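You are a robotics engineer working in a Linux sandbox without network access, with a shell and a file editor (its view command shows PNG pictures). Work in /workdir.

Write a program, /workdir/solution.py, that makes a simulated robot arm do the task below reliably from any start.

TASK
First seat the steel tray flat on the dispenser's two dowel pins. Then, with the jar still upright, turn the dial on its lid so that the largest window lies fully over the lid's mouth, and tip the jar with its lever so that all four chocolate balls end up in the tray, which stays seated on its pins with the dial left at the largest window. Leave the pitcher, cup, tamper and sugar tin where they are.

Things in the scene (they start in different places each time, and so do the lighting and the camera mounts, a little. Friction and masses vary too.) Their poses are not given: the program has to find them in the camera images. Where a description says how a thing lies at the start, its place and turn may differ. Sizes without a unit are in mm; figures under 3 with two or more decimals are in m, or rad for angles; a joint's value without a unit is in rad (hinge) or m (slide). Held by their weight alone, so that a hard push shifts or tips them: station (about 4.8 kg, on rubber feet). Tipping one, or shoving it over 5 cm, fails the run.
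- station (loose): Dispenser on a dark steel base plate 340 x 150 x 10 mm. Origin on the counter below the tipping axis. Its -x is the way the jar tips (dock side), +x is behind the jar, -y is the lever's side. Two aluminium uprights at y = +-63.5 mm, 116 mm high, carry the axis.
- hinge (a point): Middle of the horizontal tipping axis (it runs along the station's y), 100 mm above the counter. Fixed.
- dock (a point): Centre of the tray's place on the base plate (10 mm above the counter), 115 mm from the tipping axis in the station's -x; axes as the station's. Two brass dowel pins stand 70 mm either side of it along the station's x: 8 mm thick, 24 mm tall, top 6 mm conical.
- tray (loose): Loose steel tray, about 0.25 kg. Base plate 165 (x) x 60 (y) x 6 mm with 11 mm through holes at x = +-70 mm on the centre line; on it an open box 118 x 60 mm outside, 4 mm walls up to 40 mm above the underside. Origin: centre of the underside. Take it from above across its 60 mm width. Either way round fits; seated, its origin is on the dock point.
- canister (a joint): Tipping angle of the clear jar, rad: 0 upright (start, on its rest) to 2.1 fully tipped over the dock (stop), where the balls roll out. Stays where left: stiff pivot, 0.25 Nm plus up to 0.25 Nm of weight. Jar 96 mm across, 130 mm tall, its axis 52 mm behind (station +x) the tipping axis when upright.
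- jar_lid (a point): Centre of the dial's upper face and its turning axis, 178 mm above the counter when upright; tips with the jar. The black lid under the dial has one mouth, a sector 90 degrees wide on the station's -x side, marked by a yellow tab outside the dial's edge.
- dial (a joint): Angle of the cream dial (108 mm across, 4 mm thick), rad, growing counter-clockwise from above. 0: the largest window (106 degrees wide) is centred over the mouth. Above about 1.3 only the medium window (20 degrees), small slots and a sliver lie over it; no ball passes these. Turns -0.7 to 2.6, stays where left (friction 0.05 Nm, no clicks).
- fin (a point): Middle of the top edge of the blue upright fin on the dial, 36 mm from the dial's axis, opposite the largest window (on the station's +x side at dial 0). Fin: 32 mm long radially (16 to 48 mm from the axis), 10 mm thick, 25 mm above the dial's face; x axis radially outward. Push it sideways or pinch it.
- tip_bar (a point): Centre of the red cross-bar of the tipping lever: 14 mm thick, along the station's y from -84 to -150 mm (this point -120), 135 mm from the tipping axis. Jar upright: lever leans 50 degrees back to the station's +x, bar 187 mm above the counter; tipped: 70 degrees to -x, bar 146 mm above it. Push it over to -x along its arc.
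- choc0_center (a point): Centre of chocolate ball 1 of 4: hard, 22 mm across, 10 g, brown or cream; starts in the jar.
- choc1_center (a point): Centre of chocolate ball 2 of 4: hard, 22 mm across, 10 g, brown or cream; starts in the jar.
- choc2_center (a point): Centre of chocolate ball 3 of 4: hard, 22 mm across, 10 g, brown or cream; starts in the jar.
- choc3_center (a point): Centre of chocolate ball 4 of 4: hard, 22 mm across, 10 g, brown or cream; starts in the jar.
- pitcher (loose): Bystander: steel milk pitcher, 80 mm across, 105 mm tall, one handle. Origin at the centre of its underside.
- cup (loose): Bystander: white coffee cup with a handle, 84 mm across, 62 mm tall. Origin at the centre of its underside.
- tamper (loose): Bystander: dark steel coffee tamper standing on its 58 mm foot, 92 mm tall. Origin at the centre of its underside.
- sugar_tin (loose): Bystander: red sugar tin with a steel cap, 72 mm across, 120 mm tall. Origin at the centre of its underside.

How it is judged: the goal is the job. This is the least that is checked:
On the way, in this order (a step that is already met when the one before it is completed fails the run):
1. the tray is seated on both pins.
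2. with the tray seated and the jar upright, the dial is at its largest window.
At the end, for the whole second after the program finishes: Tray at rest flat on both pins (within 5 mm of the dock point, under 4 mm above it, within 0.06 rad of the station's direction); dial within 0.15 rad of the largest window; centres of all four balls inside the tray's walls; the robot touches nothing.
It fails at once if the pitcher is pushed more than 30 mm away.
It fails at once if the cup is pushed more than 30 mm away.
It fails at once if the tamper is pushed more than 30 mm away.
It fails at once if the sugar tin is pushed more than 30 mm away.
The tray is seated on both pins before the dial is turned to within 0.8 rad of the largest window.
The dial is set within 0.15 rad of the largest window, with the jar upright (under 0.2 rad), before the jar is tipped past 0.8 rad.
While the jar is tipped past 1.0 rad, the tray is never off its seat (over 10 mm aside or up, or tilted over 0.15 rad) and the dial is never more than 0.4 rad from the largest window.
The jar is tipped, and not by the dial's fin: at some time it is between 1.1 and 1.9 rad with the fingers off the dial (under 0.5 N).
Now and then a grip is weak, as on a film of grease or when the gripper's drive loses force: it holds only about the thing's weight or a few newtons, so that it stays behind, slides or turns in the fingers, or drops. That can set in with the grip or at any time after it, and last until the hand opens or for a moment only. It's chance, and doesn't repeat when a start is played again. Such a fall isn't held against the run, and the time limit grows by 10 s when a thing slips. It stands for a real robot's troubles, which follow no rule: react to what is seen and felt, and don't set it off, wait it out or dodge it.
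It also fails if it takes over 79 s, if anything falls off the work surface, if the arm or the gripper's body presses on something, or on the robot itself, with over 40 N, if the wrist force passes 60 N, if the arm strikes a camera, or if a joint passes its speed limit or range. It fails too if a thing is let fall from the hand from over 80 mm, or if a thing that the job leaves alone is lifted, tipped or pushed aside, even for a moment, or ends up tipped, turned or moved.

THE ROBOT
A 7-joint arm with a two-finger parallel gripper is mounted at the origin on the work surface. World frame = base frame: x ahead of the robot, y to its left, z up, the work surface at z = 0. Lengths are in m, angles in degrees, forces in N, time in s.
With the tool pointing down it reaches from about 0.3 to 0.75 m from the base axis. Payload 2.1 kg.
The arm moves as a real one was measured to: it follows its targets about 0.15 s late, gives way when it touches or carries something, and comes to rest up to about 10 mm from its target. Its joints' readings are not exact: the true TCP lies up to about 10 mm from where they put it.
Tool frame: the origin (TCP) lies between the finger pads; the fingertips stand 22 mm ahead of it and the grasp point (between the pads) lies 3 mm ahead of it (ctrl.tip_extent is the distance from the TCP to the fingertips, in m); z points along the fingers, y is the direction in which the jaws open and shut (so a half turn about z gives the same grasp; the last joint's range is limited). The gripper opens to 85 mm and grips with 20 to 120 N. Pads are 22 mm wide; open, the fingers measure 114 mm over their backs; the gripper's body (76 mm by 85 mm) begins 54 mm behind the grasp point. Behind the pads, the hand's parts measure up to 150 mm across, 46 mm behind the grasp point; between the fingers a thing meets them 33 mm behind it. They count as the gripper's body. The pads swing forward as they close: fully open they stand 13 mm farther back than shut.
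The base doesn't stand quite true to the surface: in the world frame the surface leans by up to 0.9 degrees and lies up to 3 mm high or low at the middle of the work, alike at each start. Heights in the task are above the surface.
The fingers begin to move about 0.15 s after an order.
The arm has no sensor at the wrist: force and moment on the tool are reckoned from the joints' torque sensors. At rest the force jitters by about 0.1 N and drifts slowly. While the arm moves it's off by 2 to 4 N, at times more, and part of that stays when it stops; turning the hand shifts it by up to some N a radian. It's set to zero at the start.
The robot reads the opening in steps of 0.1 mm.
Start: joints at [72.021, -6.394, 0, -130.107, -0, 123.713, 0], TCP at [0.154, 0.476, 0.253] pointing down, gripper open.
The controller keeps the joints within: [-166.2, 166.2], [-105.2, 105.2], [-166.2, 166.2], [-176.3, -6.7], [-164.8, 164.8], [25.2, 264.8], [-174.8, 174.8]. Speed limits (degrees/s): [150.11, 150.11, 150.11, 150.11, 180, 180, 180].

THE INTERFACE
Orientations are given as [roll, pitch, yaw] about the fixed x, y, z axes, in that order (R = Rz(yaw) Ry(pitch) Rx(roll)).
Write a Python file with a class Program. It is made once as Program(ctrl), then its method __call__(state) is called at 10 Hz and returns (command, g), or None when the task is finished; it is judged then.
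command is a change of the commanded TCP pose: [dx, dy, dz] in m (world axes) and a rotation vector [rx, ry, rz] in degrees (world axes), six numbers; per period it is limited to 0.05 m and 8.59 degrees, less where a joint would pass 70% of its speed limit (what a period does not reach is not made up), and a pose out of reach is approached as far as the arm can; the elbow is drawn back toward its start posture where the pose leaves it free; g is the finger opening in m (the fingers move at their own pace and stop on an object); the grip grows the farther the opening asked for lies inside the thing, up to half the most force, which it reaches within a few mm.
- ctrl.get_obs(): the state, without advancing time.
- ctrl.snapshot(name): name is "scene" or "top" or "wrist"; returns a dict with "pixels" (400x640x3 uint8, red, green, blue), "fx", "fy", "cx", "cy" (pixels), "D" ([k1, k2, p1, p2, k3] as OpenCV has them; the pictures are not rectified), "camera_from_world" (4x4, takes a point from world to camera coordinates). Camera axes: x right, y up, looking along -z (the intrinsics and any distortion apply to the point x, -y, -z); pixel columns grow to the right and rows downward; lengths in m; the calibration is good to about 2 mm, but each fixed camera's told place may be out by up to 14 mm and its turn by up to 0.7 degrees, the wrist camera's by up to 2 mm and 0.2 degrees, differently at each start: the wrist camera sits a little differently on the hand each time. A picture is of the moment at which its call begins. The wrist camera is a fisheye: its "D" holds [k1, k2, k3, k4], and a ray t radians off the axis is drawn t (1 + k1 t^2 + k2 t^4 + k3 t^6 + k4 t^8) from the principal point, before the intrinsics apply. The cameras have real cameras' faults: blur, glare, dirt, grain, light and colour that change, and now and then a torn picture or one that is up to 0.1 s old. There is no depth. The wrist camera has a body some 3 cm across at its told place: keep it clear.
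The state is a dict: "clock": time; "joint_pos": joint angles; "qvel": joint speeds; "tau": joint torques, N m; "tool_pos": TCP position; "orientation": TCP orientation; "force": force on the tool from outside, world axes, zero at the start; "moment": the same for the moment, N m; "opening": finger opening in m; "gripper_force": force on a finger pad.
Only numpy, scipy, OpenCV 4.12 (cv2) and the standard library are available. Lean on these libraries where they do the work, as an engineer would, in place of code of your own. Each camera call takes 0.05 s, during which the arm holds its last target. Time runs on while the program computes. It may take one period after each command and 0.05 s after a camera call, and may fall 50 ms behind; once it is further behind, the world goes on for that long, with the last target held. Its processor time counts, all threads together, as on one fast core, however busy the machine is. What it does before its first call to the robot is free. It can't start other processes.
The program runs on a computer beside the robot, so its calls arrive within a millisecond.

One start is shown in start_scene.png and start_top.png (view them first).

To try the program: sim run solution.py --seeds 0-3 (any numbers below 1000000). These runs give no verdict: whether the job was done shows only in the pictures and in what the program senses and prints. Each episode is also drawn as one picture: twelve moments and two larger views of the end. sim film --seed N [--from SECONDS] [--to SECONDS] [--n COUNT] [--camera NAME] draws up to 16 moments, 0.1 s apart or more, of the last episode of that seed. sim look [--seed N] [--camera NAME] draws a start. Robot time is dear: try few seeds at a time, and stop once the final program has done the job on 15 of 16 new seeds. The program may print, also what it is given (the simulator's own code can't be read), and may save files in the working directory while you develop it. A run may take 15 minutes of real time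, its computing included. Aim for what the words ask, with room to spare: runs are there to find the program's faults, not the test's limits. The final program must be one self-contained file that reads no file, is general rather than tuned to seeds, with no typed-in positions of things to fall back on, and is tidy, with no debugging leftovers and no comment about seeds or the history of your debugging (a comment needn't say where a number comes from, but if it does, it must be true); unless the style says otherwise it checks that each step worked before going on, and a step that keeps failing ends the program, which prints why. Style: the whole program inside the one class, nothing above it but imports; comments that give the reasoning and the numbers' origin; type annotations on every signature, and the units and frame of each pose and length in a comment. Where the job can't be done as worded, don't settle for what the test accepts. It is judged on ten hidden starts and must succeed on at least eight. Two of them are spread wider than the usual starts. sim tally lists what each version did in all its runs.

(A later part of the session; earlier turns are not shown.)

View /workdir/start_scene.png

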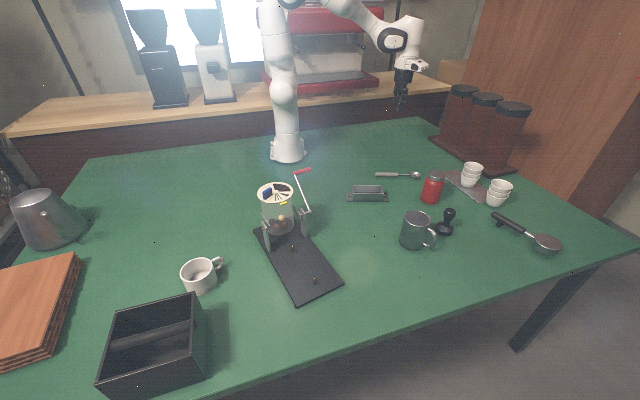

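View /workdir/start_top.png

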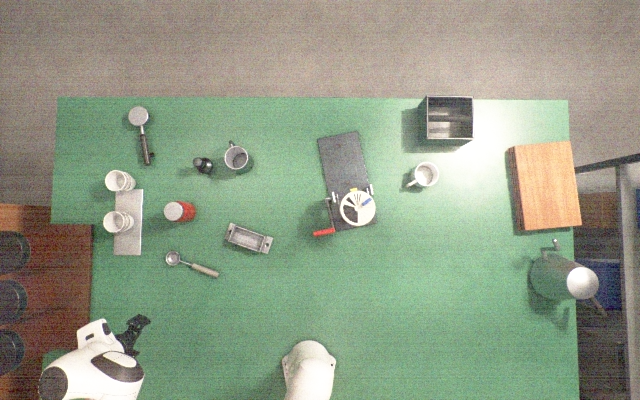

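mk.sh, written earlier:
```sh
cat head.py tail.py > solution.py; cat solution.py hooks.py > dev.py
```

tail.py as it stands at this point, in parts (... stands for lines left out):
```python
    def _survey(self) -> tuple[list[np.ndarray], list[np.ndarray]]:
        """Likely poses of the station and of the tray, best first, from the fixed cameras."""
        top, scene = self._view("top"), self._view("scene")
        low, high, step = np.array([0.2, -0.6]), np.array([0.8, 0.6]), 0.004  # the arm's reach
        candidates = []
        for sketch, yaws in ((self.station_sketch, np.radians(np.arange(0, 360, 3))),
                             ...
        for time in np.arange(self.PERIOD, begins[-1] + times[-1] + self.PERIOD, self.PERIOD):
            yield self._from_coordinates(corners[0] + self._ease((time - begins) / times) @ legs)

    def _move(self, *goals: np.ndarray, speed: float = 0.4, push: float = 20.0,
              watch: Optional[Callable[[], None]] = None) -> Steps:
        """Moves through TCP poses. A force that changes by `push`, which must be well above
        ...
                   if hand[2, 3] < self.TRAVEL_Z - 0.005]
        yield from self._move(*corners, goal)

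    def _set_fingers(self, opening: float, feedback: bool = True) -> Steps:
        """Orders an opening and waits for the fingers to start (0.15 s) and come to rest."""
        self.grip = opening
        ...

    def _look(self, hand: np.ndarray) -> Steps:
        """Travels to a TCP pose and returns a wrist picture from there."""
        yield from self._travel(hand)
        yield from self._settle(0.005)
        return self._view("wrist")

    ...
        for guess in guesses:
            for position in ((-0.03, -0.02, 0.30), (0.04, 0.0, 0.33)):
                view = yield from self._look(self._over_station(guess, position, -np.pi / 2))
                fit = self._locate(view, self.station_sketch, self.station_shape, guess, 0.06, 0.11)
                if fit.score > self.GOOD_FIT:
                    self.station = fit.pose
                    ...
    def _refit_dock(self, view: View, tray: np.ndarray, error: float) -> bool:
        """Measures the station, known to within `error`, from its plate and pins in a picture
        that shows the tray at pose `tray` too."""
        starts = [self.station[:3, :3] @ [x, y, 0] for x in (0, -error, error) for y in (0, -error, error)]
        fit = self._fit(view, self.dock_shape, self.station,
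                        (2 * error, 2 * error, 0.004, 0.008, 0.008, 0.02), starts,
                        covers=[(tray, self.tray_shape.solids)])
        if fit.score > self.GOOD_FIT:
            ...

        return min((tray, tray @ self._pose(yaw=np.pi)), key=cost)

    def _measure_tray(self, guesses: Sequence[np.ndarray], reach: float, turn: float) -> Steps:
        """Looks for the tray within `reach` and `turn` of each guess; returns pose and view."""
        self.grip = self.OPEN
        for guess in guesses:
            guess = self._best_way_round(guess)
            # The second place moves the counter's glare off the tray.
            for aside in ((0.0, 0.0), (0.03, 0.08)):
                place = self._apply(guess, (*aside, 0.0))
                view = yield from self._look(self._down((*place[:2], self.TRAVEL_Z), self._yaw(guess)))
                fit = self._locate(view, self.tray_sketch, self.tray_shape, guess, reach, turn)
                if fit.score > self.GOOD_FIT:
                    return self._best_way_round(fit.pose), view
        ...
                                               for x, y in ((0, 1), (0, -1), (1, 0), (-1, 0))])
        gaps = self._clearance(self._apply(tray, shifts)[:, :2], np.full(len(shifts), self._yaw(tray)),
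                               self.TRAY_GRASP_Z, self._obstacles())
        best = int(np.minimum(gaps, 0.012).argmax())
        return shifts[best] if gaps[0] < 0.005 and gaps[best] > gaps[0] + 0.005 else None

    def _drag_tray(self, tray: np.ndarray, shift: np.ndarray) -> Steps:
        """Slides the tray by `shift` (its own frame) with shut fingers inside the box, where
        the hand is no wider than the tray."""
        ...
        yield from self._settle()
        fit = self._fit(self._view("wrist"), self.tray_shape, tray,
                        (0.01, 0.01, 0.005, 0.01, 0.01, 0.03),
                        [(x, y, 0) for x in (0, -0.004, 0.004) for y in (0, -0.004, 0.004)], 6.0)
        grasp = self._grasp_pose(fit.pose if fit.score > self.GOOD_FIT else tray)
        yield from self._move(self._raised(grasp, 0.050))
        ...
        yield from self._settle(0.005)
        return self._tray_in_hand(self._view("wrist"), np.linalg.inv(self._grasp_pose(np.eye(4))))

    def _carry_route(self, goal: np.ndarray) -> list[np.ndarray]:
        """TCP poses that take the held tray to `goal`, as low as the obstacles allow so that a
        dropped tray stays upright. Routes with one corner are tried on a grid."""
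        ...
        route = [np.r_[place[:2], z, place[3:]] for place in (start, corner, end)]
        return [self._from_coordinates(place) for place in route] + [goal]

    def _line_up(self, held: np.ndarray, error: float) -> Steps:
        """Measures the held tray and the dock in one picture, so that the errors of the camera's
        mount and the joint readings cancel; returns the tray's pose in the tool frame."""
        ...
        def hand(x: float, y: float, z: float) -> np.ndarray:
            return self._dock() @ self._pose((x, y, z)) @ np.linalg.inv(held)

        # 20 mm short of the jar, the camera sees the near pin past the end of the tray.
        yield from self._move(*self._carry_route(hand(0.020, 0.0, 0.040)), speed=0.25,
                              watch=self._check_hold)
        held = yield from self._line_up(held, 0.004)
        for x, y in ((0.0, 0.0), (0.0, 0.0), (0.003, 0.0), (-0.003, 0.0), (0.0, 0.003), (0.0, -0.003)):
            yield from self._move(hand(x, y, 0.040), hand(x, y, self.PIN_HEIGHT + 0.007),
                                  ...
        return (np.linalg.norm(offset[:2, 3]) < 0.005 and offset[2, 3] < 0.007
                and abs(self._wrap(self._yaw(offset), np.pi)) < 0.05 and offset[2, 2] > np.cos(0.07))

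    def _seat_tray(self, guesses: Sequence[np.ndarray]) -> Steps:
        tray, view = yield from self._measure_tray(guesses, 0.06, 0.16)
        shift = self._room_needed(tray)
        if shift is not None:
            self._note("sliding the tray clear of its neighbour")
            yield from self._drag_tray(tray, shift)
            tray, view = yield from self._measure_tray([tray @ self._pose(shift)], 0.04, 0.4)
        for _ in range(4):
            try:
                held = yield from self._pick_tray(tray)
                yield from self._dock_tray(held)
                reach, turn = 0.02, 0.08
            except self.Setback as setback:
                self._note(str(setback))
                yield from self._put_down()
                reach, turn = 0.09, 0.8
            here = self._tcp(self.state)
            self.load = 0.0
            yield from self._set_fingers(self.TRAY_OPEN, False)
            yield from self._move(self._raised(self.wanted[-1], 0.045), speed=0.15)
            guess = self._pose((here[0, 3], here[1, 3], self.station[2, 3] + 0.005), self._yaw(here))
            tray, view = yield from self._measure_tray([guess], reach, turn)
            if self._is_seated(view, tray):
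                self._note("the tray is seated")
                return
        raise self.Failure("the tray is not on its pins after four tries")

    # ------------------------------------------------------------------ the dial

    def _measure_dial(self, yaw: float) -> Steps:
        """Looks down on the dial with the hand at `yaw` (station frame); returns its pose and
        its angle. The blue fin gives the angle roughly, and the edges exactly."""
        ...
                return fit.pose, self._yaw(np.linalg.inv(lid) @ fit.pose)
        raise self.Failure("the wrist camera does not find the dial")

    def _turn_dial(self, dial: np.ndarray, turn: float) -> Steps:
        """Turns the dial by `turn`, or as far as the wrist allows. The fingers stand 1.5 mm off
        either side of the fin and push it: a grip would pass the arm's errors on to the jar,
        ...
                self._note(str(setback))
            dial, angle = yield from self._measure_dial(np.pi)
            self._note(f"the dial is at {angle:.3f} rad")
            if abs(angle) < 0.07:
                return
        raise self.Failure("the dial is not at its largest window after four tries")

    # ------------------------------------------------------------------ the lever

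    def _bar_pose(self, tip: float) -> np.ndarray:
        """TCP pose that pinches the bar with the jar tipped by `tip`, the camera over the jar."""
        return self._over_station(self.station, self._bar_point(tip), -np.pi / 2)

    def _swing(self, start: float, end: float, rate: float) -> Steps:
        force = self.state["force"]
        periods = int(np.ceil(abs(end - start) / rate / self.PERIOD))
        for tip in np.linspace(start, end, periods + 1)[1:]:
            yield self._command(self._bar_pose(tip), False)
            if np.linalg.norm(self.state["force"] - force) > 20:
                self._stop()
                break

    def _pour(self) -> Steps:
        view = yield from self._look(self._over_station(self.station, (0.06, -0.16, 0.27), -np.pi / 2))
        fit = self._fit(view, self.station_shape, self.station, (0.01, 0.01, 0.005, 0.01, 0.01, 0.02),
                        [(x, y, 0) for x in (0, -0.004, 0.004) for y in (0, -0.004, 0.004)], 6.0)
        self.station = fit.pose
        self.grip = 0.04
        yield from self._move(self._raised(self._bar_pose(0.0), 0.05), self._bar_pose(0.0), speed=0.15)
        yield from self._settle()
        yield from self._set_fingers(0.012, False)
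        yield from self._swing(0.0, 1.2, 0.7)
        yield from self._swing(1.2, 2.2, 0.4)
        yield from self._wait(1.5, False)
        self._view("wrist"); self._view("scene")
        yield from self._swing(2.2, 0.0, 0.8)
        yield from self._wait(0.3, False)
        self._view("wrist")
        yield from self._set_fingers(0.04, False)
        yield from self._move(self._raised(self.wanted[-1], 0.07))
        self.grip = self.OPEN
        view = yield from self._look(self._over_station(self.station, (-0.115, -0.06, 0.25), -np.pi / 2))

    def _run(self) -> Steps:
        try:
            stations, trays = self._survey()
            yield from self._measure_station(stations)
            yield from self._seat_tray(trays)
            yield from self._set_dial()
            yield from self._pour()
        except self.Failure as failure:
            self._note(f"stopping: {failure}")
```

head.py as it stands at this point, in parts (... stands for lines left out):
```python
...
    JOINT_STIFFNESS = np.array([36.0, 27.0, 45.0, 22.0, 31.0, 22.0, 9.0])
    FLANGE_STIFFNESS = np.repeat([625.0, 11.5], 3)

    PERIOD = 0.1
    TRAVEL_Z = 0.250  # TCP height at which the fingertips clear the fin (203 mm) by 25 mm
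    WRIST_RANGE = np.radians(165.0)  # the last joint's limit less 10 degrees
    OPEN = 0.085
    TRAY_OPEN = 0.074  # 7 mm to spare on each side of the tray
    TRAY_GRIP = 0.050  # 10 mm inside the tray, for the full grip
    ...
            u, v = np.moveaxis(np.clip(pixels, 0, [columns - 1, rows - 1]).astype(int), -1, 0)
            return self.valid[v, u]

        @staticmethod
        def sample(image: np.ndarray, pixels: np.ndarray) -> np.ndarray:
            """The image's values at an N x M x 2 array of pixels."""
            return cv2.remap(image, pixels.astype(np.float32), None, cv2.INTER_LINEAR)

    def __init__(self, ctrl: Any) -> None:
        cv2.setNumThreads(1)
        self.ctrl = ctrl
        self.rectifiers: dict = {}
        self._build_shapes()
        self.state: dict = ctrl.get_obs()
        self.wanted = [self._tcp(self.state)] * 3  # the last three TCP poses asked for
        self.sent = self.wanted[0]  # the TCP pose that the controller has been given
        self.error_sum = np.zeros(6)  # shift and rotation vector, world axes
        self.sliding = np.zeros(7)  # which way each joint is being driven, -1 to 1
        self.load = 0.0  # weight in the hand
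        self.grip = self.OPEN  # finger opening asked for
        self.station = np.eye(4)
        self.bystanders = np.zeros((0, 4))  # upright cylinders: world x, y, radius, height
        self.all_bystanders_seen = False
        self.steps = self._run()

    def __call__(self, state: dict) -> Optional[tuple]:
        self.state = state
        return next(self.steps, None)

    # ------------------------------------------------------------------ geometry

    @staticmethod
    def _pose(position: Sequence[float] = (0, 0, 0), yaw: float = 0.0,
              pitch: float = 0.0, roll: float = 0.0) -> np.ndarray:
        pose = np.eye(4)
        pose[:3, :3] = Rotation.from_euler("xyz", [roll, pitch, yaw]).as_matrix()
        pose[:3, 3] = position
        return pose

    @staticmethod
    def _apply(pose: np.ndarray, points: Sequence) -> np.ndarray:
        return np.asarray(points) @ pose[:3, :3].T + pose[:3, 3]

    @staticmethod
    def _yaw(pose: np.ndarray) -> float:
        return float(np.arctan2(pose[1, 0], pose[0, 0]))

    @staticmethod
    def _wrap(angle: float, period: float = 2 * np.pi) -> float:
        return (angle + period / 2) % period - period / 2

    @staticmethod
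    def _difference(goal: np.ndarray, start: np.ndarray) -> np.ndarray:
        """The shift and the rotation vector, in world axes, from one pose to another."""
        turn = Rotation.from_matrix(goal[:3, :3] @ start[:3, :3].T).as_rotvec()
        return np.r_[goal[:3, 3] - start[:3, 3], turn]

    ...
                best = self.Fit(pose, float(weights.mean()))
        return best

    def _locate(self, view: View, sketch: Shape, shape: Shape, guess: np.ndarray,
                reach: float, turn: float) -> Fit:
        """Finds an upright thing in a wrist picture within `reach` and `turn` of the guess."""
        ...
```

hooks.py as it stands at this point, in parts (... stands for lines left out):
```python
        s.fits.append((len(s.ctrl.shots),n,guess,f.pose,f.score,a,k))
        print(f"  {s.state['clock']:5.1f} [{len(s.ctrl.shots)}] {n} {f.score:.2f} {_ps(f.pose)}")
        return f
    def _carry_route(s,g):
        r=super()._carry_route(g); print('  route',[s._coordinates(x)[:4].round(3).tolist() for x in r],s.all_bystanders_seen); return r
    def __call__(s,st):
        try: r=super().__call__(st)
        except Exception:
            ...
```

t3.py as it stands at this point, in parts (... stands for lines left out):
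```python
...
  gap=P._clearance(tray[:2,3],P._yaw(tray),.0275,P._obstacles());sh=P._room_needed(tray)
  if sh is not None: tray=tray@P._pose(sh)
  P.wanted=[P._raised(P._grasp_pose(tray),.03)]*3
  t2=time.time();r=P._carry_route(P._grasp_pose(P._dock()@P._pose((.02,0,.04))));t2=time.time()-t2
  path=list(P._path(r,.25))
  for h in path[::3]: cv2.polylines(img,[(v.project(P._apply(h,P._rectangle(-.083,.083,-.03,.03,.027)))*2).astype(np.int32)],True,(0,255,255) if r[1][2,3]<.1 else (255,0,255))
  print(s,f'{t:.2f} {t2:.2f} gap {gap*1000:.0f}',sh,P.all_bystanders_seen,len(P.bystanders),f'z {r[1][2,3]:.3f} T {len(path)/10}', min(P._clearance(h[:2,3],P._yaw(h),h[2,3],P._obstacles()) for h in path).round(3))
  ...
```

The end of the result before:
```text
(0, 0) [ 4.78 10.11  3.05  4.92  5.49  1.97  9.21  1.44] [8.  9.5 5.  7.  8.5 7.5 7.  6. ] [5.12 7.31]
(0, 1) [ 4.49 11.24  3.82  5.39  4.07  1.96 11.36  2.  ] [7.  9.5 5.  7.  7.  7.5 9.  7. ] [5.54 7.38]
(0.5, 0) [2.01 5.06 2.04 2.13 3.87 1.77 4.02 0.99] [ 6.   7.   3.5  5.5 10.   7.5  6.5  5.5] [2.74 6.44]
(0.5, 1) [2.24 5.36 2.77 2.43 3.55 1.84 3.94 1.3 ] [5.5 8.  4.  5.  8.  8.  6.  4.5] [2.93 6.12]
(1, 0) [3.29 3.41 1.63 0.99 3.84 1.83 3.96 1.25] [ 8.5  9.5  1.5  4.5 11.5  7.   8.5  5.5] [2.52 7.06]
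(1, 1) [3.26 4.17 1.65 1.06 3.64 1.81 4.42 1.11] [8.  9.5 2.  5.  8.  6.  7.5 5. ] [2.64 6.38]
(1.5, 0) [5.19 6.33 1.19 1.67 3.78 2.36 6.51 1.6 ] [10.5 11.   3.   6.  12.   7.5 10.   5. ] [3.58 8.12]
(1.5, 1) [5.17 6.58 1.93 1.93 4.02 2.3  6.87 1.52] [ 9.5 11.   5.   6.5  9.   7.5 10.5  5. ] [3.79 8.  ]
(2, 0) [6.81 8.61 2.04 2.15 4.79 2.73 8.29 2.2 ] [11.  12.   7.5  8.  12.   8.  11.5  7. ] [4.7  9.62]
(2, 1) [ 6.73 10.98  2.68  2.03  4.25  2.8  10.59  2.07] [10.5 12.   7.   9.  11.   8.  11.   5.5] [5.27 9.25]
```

```bash
cd /workdir; python3 - <<'E'
s=open('tail.py').read()
s=s.replace("self.KA *","0.7 *")
def cut(a,b,new):
    global s
    i=s.index(a);j=s.index(b,i) if b else len(s);s=s[:i]+new+s[j:]
cut("    def _move(self","    def _set_fingers",'''    def _follow(self, path: Iterable[np.ndarray], push: float = 20.0,
                watch: Optional[Callable[[], None]] = None) -> Steps:
        """Follows TCP poses, one a period, calling `watch` after each. A force that changes by
        `push`, well above the 4 N sensing error, means that the hand has met something."""
        force = self.state["force"]
        for hand in path:
            yield self._command(hand)
            if watch:
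                watch()
            if np.linalg.norm(self.state["force"] - force) > push:
                self._stop()
                raise self.Setback("the hand met something in its way")

    def _move(self, *goals: np.ndarray, speed: float = 0.4, push: float = 20.0,
              watch: Optional[Callable[[], None]] = None) -> Steps:
        yield from self._follow(self._path(goals, speed), push, watch)

    def _overhead(self, hand: np.ndarray) -> np.ndarray:
        """A TCP pose raised to the travel height and drawn into easy reach."""
        result = self._raised(hand, max(0.0, self.TRAVEL_Z - hand[2, 3]))
        result[:2, 3] *= min(1.0, self.REACH / np.linalg.norm(result[:2, 3]))
        return result

    def _travel(self, goal: np.ndarray) -> Steps:
        """Goes to a TCP pose over the top of everything."""
        corners = [self._overhead(hand) for hand in (self.wanted[-1], goal)
                   if hand[2, 3] < self.TRAVEL_Z - 0.005]
        yield from self._move(*corners, goal)

''')
s=s.replace("        yield from self._travel(hand)\n        yield from self._settle(0.005)","        yield from self._travel(self._overhead(hand))\n        yield from self._settle(0.005)")
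cut("    def _carry_route(self","    def _line_up",'''    def _carry_path(self, goal: np.ndarray) -> list[np.ndarray]:
        """TCP poses, one a period, that take the held tray to above `goal` on a level curve, as
        low as the obstacles allow so that a dropped tray stays upright. The curve is the best
        of many cubic Beziers in x, y and yaw."""
        start, end = self._coordinates(self.wanted[-1]), self._coordinates(goal)
        controls = np.tile(np.linspace(start, end, 4), (500, 1, 1))
        controls[1:, 1:3] += (np.random.default_rng(0).normal(size=(499, 2, 6))
                              * [0.08, 0.08, 0.0, 0.5, 0.0, 0.0])

        def curve(share: np.ndarray, points: np.ndarray) -> np.ndarray:
            rest = 1 - share
            return np.c_[rest ** 3, 3 * rest ** 2 * share, 3 * rest * share ** 2, share ** 3] @ points

        curves = curve(np.linspace(0, 1, 21), controls)
        places, yaws = curves[..., :2], curves[..., 3]
        # A turn counts as the way that the hand could travel meanwhile.
        ways = np.linalg.norm(np.diff(curves, axis=1) * [1, 1, 0, 0.2, 0, 0], axis=2)
        usable = ((np.linalg.norm(places, axis=2) < max(self.REACH, np.hypot(*end[:2])) + 0.01)
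                  & (abs(np.arctan2(places[..., 1], places[..., 0]) - yaws) < self.WRIST_RANGE + 0.05))
        # 20 mm of room is asked for, except near an end that has less.
        from_ends = np.linalg.norm(places[:, :, None] - [start[:2], end[:2]], axis=3)
        preference = ways.sum(axis=1) + 10 * ~usable.all(axis=1)
        # The tray's underside passes over the pins, the bystanders, or the whole station.
        for height in (0.050, 0.140, 0.225)[0 if self.all_bystanders_seen else 1:]:
            z = self.station[2, 3] + height + self.TRAY_GRASP_Z
            gaps = self._clearance(places, yaws, z, self._obstacles())
            needed = np.minimum((gaps[0, [0, -1]] - 0.002 + 0.15 * from_ends).min(axis=2), 0.020)
            preference -= 4 * np.minimum(gaps, 0.05).mean(axis=1)
            free = (gaps >= needed).all(axis=1) & usable.all(axis=1)
            if free.any():
                break
        best = np.argmin(preference + 10 * ~free)
        controls[best, :, 2] = z
        reached = np.r_[0.0, np.cumsum(ways[best])]
        periods = int(np.ceil((0.4 + 1.5 * reached[-1] / 0.27) / self.PERIOD))  # 0.27 m/s at most
        shares = np.interp(self._ease(np.arange(periods + 1) / periods) * reached[-1], reached,
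                           np.linspace(0, 1, 21))
        return [self._from_coordinates(values) for values in curve(shares, controls[best])]

''')
s=s.replace('''        # 20 mm short of the jar, the camera sees the near pin past the end of the tray.
        yield from self._move(*self._carry_route(hand(0.020, 0.0, 0.040)), speed=0.25,
                              watch=self._check_hold)
''','''        # 24 mm short of the jar, the camera sees the near pin past the end of the tray.
        approach = hand(0.024, 0.0, 0.040)
        path = self._carry_path(approach)
        yield from self._move(path[0], speed=0.2, watch=self._check_hold)
        yield from self._follow(path[1:], watch=self._check_hold)
        yield from self._move(approach, speed=0.2, watch=self._check_hold)
''')
s=s.replace("(2 * error, 2 * error, 0.004, 0.008, 0.008, 0.02)","(2 * error, 2 * error, 0.004, 0.006, 0.006, 0.008)")
cut("    def _seat_tray(self","    # ------------------------------------------------------------------ the dial",'''    def _seat_tray(self, guesses: Sequence[np.ndarray]) -> Steps:
        tray, view = yield from self._measure_tray(guesses, 0.06, 0.16, 0.015)
        for _ in range(4):
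            try:
                shift = self._room_needed(tray)
                if shift is not None:
                    self._note("sliding the tray clear of its neighbour")
                    yield from self._drag_tray(tray, shift)
                    tray, view = yield from self._measure_tray([tray @ self._pose(shift)],
                                                               0.04, 0.4, 0.015)
                held = yield from self._pick_tray(tray)
                yield from self._dock_tray(held)
                doubt = 0.02, 0.08, 0.05
            except self.Setback as setback:
                self._note(str(setback))
                yield from self._put_down()
                doubt = 0.09, 0.8, 0.2
            here = self._tcp(self.state)
            self.load = 0.0
            yield from self._set_fingers(self.TRAY_OPEN, False)
            yield from self._move(self._raised(self.wanted[-1], 0.045), speed=0.15)
            guess = self._pose((here[0, 3], here[1, 3], self.station[2, 3] + 0.005), self._yaw(here))
            tray, view = yield from self._measure_tray([guess], *doubt)
            if self._is_seated(view, tray):
                self._note("the tray is seated")
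                return
        raise self.Failure("the tray is not on its pins after four tries")

''')
s=s.replace('''reach: float, turn: float) -> Steps:
        """Looks for the tray within `reach` and `turn` of each guess; returns pose and view."""
        self.grip = self.OPEN
''','''reach: float, turn: float,
                      lean: float) -> Steps:
        """Looks for the tray within `reach`, `turn` and `lean` of each guess in turn; returns
        its pose and the picture."""
''').replace("guess, reach, turn)","guess, reach, turn, lean)").replace("guess, 0.06, 0.11)","guess, 0.06, 0.11, 0.015)")
s=s.replace('''        best = int(np.minimum(gaps, 0.012).argmax())
        return shifts[best] if gaps[0] < 0.005 and gaps[best] > gaps[0] + 0.005 else None''','''        best = int(np.minimum(gaps, 0.012).argmax())
        on_counter = np.linalg.norm(tray[:2, 3] - self._dock()[:2, 3]) > 0.16
        helps = gaps[0] < 0.005 and gaps[best] > gaps[0] + 0.005
        return shifts[best] if on_counter and helps else None''')
cut("    def _measure_dial(self","    def _turn_dial",'''    def _angle_of_colour(self, view: View, places: Callable[[float], np.ndarray],
                         angles: np.ndarray, colour: Sequence[float]) -> Optional[float]:
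        """The angle at which the world points `places(angle)` on a turning part stand out most
        in a colour (weights of red, green, blue); None if they stand out nowhere."""
        pixels = view.project(np.array([places(angle) for angle in angles]))
        amount = (view.sample(view.rgb, pixels) @ colour).mean(axis=1)
        if amount.max() - np.median(amount) < 10:
            return None
        return float(np.median(angles[amount > (amount.max() + np.median(amount)) / 2]))

    def _read_dial(self, view: View) -> Optional[tuple[np.ndarray, float]]:
        """The dial's pose and angle. The blue fin gives the angle roughly, the edges exactly."""
        lid = self.station @ self._pose(self.LID)
        fin = self._box(0.022, 0.042, -0.002, 0.002, 0.010, 0.022)
        rough = self._angle_of_colour(view, lambda angle: self._apply(lid @ self._pose(yaw=angle), fin),
                                      np.arange(-0.7, 2.6, 0.03), (-1.0, 0.0, 1.0))
        if rough is None:
            return None
        fit = self._fit(view, self.dial_shape, lid @ self._pose(yaw=rough),
                        (0.01, 0.01, 0.005, 0.01, 0.02, 0.2), self._around(0.005), 6.0)
        return (fit.pose, self._yaw(np.linalg.inv(lid) @ fit.pose)) if fit.score > self.GOOD_FIT else None

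    def _measure_dial(self, yaw: float) -> Steps:
        """Looks down on the dial with the hand at `yaw` (station frame), and from other places
        if glare hides it; returns its pose and angle."""
        self.grip = self.OPEN
        for aside in (0.0, 0.06, -0.06):
            position = self.LID + self._apply(self._pose(yaw=yaw), (0.045, aside, 0.085))
            view = yield from self._look(self._over_station(self.station, position, yaw))
            reading = self._read_dial(view)
            if reading is not None:
                return reading
        raise self.Failure("the wrist camera does not find the dial")

''')
s=s.replace("[(x, y, 0) for x in (0, -0.004, 0.004) for y in (0, -0.004, 0.004)]","self._around(0.004)")
s=s.replace("        starts = [self.station[:3, :3] @ [x, y, 0] for x in (0, -error, error) for y in (0, -error, error)]\n","").replace("0.008), starts,","0.008), self._around(error),")
s=s.replace('''            if abs(angle) < 0.07:
                return
''','''            if abs(angle) < 0.07:
                # The lever is next, and the dial is the nearest thing to it.
                self.station[:3, 3] += dial[:3, 3] - self._apply(self.station, self.LID)
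                return
''')
cut("    def _bar_pose(self",None,'''    def _bar_pose(self, tip: float) -> np.ndarray:
        """TCP pose that pinches the bar with the jar tipped by `tip`, the camera over the jar.
        The hand stays upright, as the arm has no reach to spare, and the bar turns between
        the pads."""
        return self._over_station(self.station, self._bar_point(tip), -np.pi / 2)

    def _measure_tip(self, expected: float) -> Steps:
        """How far the jar is tipped, from where on its arc the red bar is."""
        self.grip = self.OPEN
        along = np.outer(np.linspace(-0.02, 0.02, 9), [0, 1, 0])
        for aside in (0.0, -0.08):
            x = 0.8 * self._bar_point(expected)[0] + aside
            view = yield from self._look(self._over_station(self.station, (x, -0.145, 0.28), -np.pi / 2))
            tip = self._angle_of_colour(
                view, lambda angle: self._apply(self.station, self._bar_point(angle) + along),
                np.arange(-0.3, self.FULL_TIP + 0.3, 0.01), (1.0, -1.0, 0.0))
            if tip is not None:
                return tip
        raise self.Failure("the wrist camera does not find the lever's bar")

    def _swing(self, start: float, end: float, rate: float, free: np.ndarray,
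               push: float = 25.0) -> Steps:
        """Takes the bar from one tipping angle toward another at `rate` (rad/s) until the force
        differs by `push` from the `free` hand's; returns the angle asked for last."""
        tip = start
        for tip in np.linspace(start, end, int(np.ceil(abs(end - start) / rate / self.PERIOD)) + 1)[1:]:
            yield self._command(self._bar_pose(tip), False)
            if np.linalg.norm(self.state["force"] - free) > push:
                break
        return tip

    def _check_bar(self) -> None:
        if abs(self.state["opening"] - 0.014) > 0.004 or self.state["gripper_force"] < 1.0:
            raise self.Setback("the bar is not between the fingers")

    def _work_lever(self, tip: float, shakes: int) -> Steps:
        """From the tipping angle `tip`, takes the jar to its stop, shakes it `shakes` times and
        stands it up again, since tipped it hides half of the tray."""
        self.grip = 0.040
        yield from self._move(self._raised(self._bar_pose(tip), 0.055))
        yield from self._move(self._bar_pose(tip), speed=0.15, push=10.0)
        yield from self._settle(0.003)
        free = self.state["force"]
        yield from self._set_fingers(0.012, False)  # a light pinch, 2 mm inside the bar
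        self._check_bar()
        # The balls start to roll at about 1.57 rad; slowly from there on, they leave gently.
        tip = yield from self._swing(tip, max(tip, 1.3), 0.9, free)
        tip = yield from self._swing(tip, max(tip, 2.05), 0.45, free)
        # The bar creeps along the pads, so the stop is found by feel; the pivot takes under 4 N.
        tip = yield from self._swing(tip, self.FULL_TIP + 0.2, 0.3, free, 11.0)
        self._check_bar()
        for _ in range(shakes):
            yield from self._wait(0.3, False)
            yield from self._swing(tip, tip - 0.4, 1.3, free)
            yield from self._swing(tip - 0.4, tip, 1.3, free)
        yield from self._wait(1.0, False)
        tip = yield from self._swing(tip, 1.8, 0.6, free)
        yield from self._swing(tip, -0.05, 1.0, free)
        yield from self._wait(0.3, False)

    def _count_balls(self, view: View, tray: np.ndarray) -> int:
        """How many balls lie in the tray: round outlines of their size, warmer in colour than
        the steel."""
        step, z = 0.001, tray[2, 3] + 0.017  # a ball's centre on the tray's floor
        low, high = tray[:2, 3] - 0.055, tray[:2, 3] + 0.055
        scores = self._sweep(view, self._shape([self._circle(0.0, 0.0, 0.011)], 0.01),
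                             low, high, step, [0.0], z)[0]
        red, _, blue = cv2.split(self._colour_map(view, low, scores.shape, step, z) + 10)
        warmth = cv2.blur(np.log(red / blue), (13, 13))
        places = np.dstack([*(low[:, None, None] + step * np.indices(scores.shape)[::-1]),
                            np.full(scores.shape, z)])
        # A ball's centre stays 11 mm from the walls; 3 mm are allowed for error.
        inside = (abs(self._apply(np.linalg.inv(tray), places)[..., :2]) < [0.047, 0.018]).all(axis=2)
        scores += np.clip(2 * (warmth - np.percentile(warmth[inside], 10)), 0.0, 0.3)
        peaks = self._peaks(np.where(inside, scores, -1.0)[None], low, step, [0.0], 0.013, 6)
        self.ball_scores = peaks
        return sum(peak.score > 0.55 for peak in peaks[:4])

    def _inspect(self) -> Steps:
        """Checks from above that the tray and the dial have stayed put; returns how many balls
        are in the tray. A second look, from a place with other glare, has to confirm a fault."""
        self.grip = self.OPEN
        count, seated, dial_set = 0, False, False
        for position in ((-0.075, -0.055, 0.28), (-0.110, -0.035, 0.29)):
            view = yield from self._look(self._over_station(self.station, position, -np.pi / 2))
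            fit = self._locate(view, self.tray_sketch, self.tray_shape, self._dock(), 0.016, 0.06, 0.02)
            dial = self._read_dial(view)
            dial_set |= dial is not None and abs(dial[1]) < 0.12
            if fit.score > self.GOOD_FIT and self._is_seated(view, fit.pose):
                seated = True
                count = max(count, self._count_balls(view, fit.pose))
            if seated and dial_set and count == 4:
                break
        if not seated:
            raise self.Failure("after tipping, the tray is not seen on its pins")
        if not dial_set:
            self._note("after tipping, the dial is not seen at its largest window")
        return count

    def _pour(self) -> Steps:
        for attempt in range(3):
            tip = yield from self._measure_tip(0.0)
            try:
                yield from self._work_lever(tip, 2 * (attempt > 0))
            except self.Setback as setback:
                self._note(str(setback))
            self._stop()
            yield from self._set_fingers(0.040, False)
            count = yield from self._inspect()
            self._note(f"{count} of 4 balls are in the tray")
            if count == 4:
                return
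            if self.state["clock"] > self.TIME_LIMIT - 21.0:  # what another try takes
                break
        raise self.Failure("not all of the balls are seen in the tray")

    def _run(self) -> Steps:
        try:
            stations, trays = self._survey()
            yield from self._measure_station(stations)
            yield from self._seat_tray(trays)
            yield from self._set_dial()
            yield from self._pour()
            self._note("done")
        except self.Failure as failure:
            self._note(f"stopping: {failure}")
''')
s=s.replace("np.array([0.2, -0.6]), np.array([0.8, 0.6]), 0.004  # the arm's reach","np.array([0.2, -0.6]), np.array([0.88, 0.6]), 0.004  # within and just beyond reach")
open('tail.py','w').write(s)
s=open('head.py').read()
s=s.replace("Iterator,","Iterable, Iterator,")
s=s.replace("    PERIOD = 0.1\n","    PERIOD = 0.1\n    TIME_LIMIT = 79.0\n    REACH = 0.75  # from the base's axis, tool pointing down\n")
cut("    def _locate(self",None,'''    @staticmethod
    def _around(distance: float) -> list[tuple[float, float, float]]:
        """Level shifts on a 3 x 3 grid, as starts for a fit."""
        return [(x, y, 0.0) for x in (0.0, -distance, distance) for y in (0.0, -distance, distance)]

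    def _locate(self, view: View, sketch: Shape, shape: Shape, guess: np.ndarray,
                reach: float, turn: float, lean: float) -> Fit:
        """Finds a thing in a wrist picture within `reach` and `turn` of the guess, leaning
        by up to about `lean`."""
        step = 0.002
        low, high = guess[:2, 3] - reach, guess[:2, 3] + reach
        yaws = self._yaw(guess) + np.arange(-turn, turn + 1e-6, np.radians(1.5))
        scores = self._sweep(view, sketch, low, high, step, yaws, guess[2, 3])
        # A roll shifts the high edges past the low ones by more than one fit can mend.
        rolls = (0.0,) if lean < 0.1 else (0.0, -0.7 * lean, 0.7 * lean)
        fits = []
        for peak in self._peaks(scores, low, step, yaws, 0.004, 2, guess[2, 3]):
            # Heights may be 10 mm out (the sheet's TCP error), which shows only as a change
            # of size: start at three places on the line of sight.
            sight = view.camera[:3, 3] - peak.pose[:3, 3]
            starts = np.outer([0.0, -0.008, 0.008], sight / sight[2])
            fits += [self._fit(view, shape, peak.pose @ self._pose(roll=roll),
                               (0.02, 0.02, 0.01, lean, lean, 0.1), starts) for roll in rolls]
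        return max(fits, key=lambda fit: fit.score)
''')
open('head.py','w').write(s)
s=open('hooks.py').read()
cut("    def _carry_route","    def __call__",'''    def _carry_path(s,g):
        r=super()._carry_path(g); print('  carry z',r[0][2,3].round(3),len(r),s.all_bystanders_seen); return r
    def _count_balls(s,v,t):
        r=super()._count_balls(v,t); s.fits.append((len(s.ctrl.shots),'balls',t,t,0,(),{})); return r
    def _measure_tip(s,*a):
        r=yield from super()._measure_tip(*a); print('  tip',r); return r
''')
open('hooks.py','w').write(s)
s=open('t3.py').read()
s=s.replace("r=P._carry_route(","r=P._carry_path(").replace("path=list(P._path(r,.25))","path=r").replace("(.02,0,.04)","(.024,0,.04)")
open('t3.py','w').write(s)
E
sh mk.sh; OMP_NUM_THREADS=1 python3 t3.py; python3 -c "
import cv2,numpy as np
cv2.imwrite('m.png',cv2.resize(np.vstack([cv2.imread('m.png'),cv2.imread('m2.png')]),None,fx=.8,fy=.8))"
```

View /workdir/m.png

```text
0 0.70 0.04 gap 74 None True 6 z 0.077 T 3.6 0.026
1 0.59 0.03 gap 2 [0.   0.02 0.  ] True 6 z 0.078 T 3.5 0.02
2 0.58 0.03 gap 22 None True 5 z 0.077 T 3.3 0.025
3 0.63 0.03 gap 35 None True 6 z 0.077 T 3.6 0.027
4 0.54 0.03 gap 30 None True 7 z 0.078 T 2.5 0.027
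5 0.55 0.03 gap 23 None True 5 z 0.077 T 3.7 0.004
6 0.56 0.03 gap 129 None True 6 z 0.077 T 3.7 0.04
7 0.57 0.06 gap -46 [ 0.   -0.06  0.  ] True 6 z 0.168 T 3.9 0.032
8 0.53 0.03 gap 93 None True 6 z 0.077 T 3.1 0.024
9 0.62 0.04 gap 59 None True 5 z 0.077 T 2.5 0.04
10 0.59 0.07 gap 42 None True 4 z 0.252 T 3.0 1.0
11 0.60 0.03 gap 11 None True 4 z 0.077 T 2.9 0.037
12 0.56 0.03 gap 83 None True 6 z 0.077 T 4.1 0.026
13 0.61 0.03 gap 56 None False 5 z 0.168 T 3.1 0.034
14 0.65 0.04 gap 197 None True 5 z 0.077 T 4.0 0.028
15 0.58 0.06 gap 61 None True 6 z 0.167 T 4.0 0.038
16 0.61 0.03 gap 73 None True 6 z 0.077 T 3.8 0.033
17 0.61 0.05 gap 132 None True 6 z 0.168 T 3.9 0.034
18 0.54 0.03 gap 32 None True 7 z 0.077 T 4.2 0.021
19 0.54 0.03 gap 1 [0.   0.02 0.  ] True 6 z 0.077 T 3.9 0.019
20 0.57 0.05 gap 86 None True 6 z 0.168 T 3.5 0.023
21 0.49 0.05 gap 18 None True 5 z 0.167 T 3.2 0.036
22 0.56 0.02 gap 21 None True 5 z 0.077 T 3.7 0.021
23 0.60 0.05 gap 37 None True 7 z 0.078 T 4.4 0.037
24 0.70 0.04 gap 148 None True 7 z 0.077 T 4.1 0.04
25 0.68 0.07 gap 10 None True 6 z 0.167 T 3.3 0.037
26 0.63 0.03 gap 141 None True 6 z 0.077 T 3.6 0.023
27 0.64 0.03 gap 61 None True 6 z 0.077 T 3.8 0.025
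28 0.61 0.04 gap 24 None True 7 z 0.078 T 3.0 0.024
29 0.62 0.04 gap 44 None True 6 z 0.077 T 2.3 0.03
30 0.63 0.03 gap 7 None True 6 z 0.077 T 3.8 0.026
31 0.61 0.03 gap 111 None True 6 z 0.077 T 3.6 0.04
32 0.57 0.03 gap -0 [-0.02  0.    0.  ] True 5 z 0.077 T 3.6 0.02
33 0.53 0.03 gap 108 None True 6 z 0.077 T 3.0 0.029
34 0.62 0.08 gap -75 [-0.06  0.    0.  ] True 7 z 0.253 T 4.1 1.0
35 0.58 0.03 gap 48 None True 6 z 0.077 T 2.5 0.032
36 0.63 0.03 gap 71 None True 6 z 0.078 T 3.7 0.032
37 0.65 0.03 gap 44 None True 4 z 0.078 T 2.5 0.026
38 0.65 0.04 gap 39 None True 6 z 0.077 T 4.3 0.034
39 0.72 0.03 gap 26 None True 5 z 0.077 T 3.5 0.02
```

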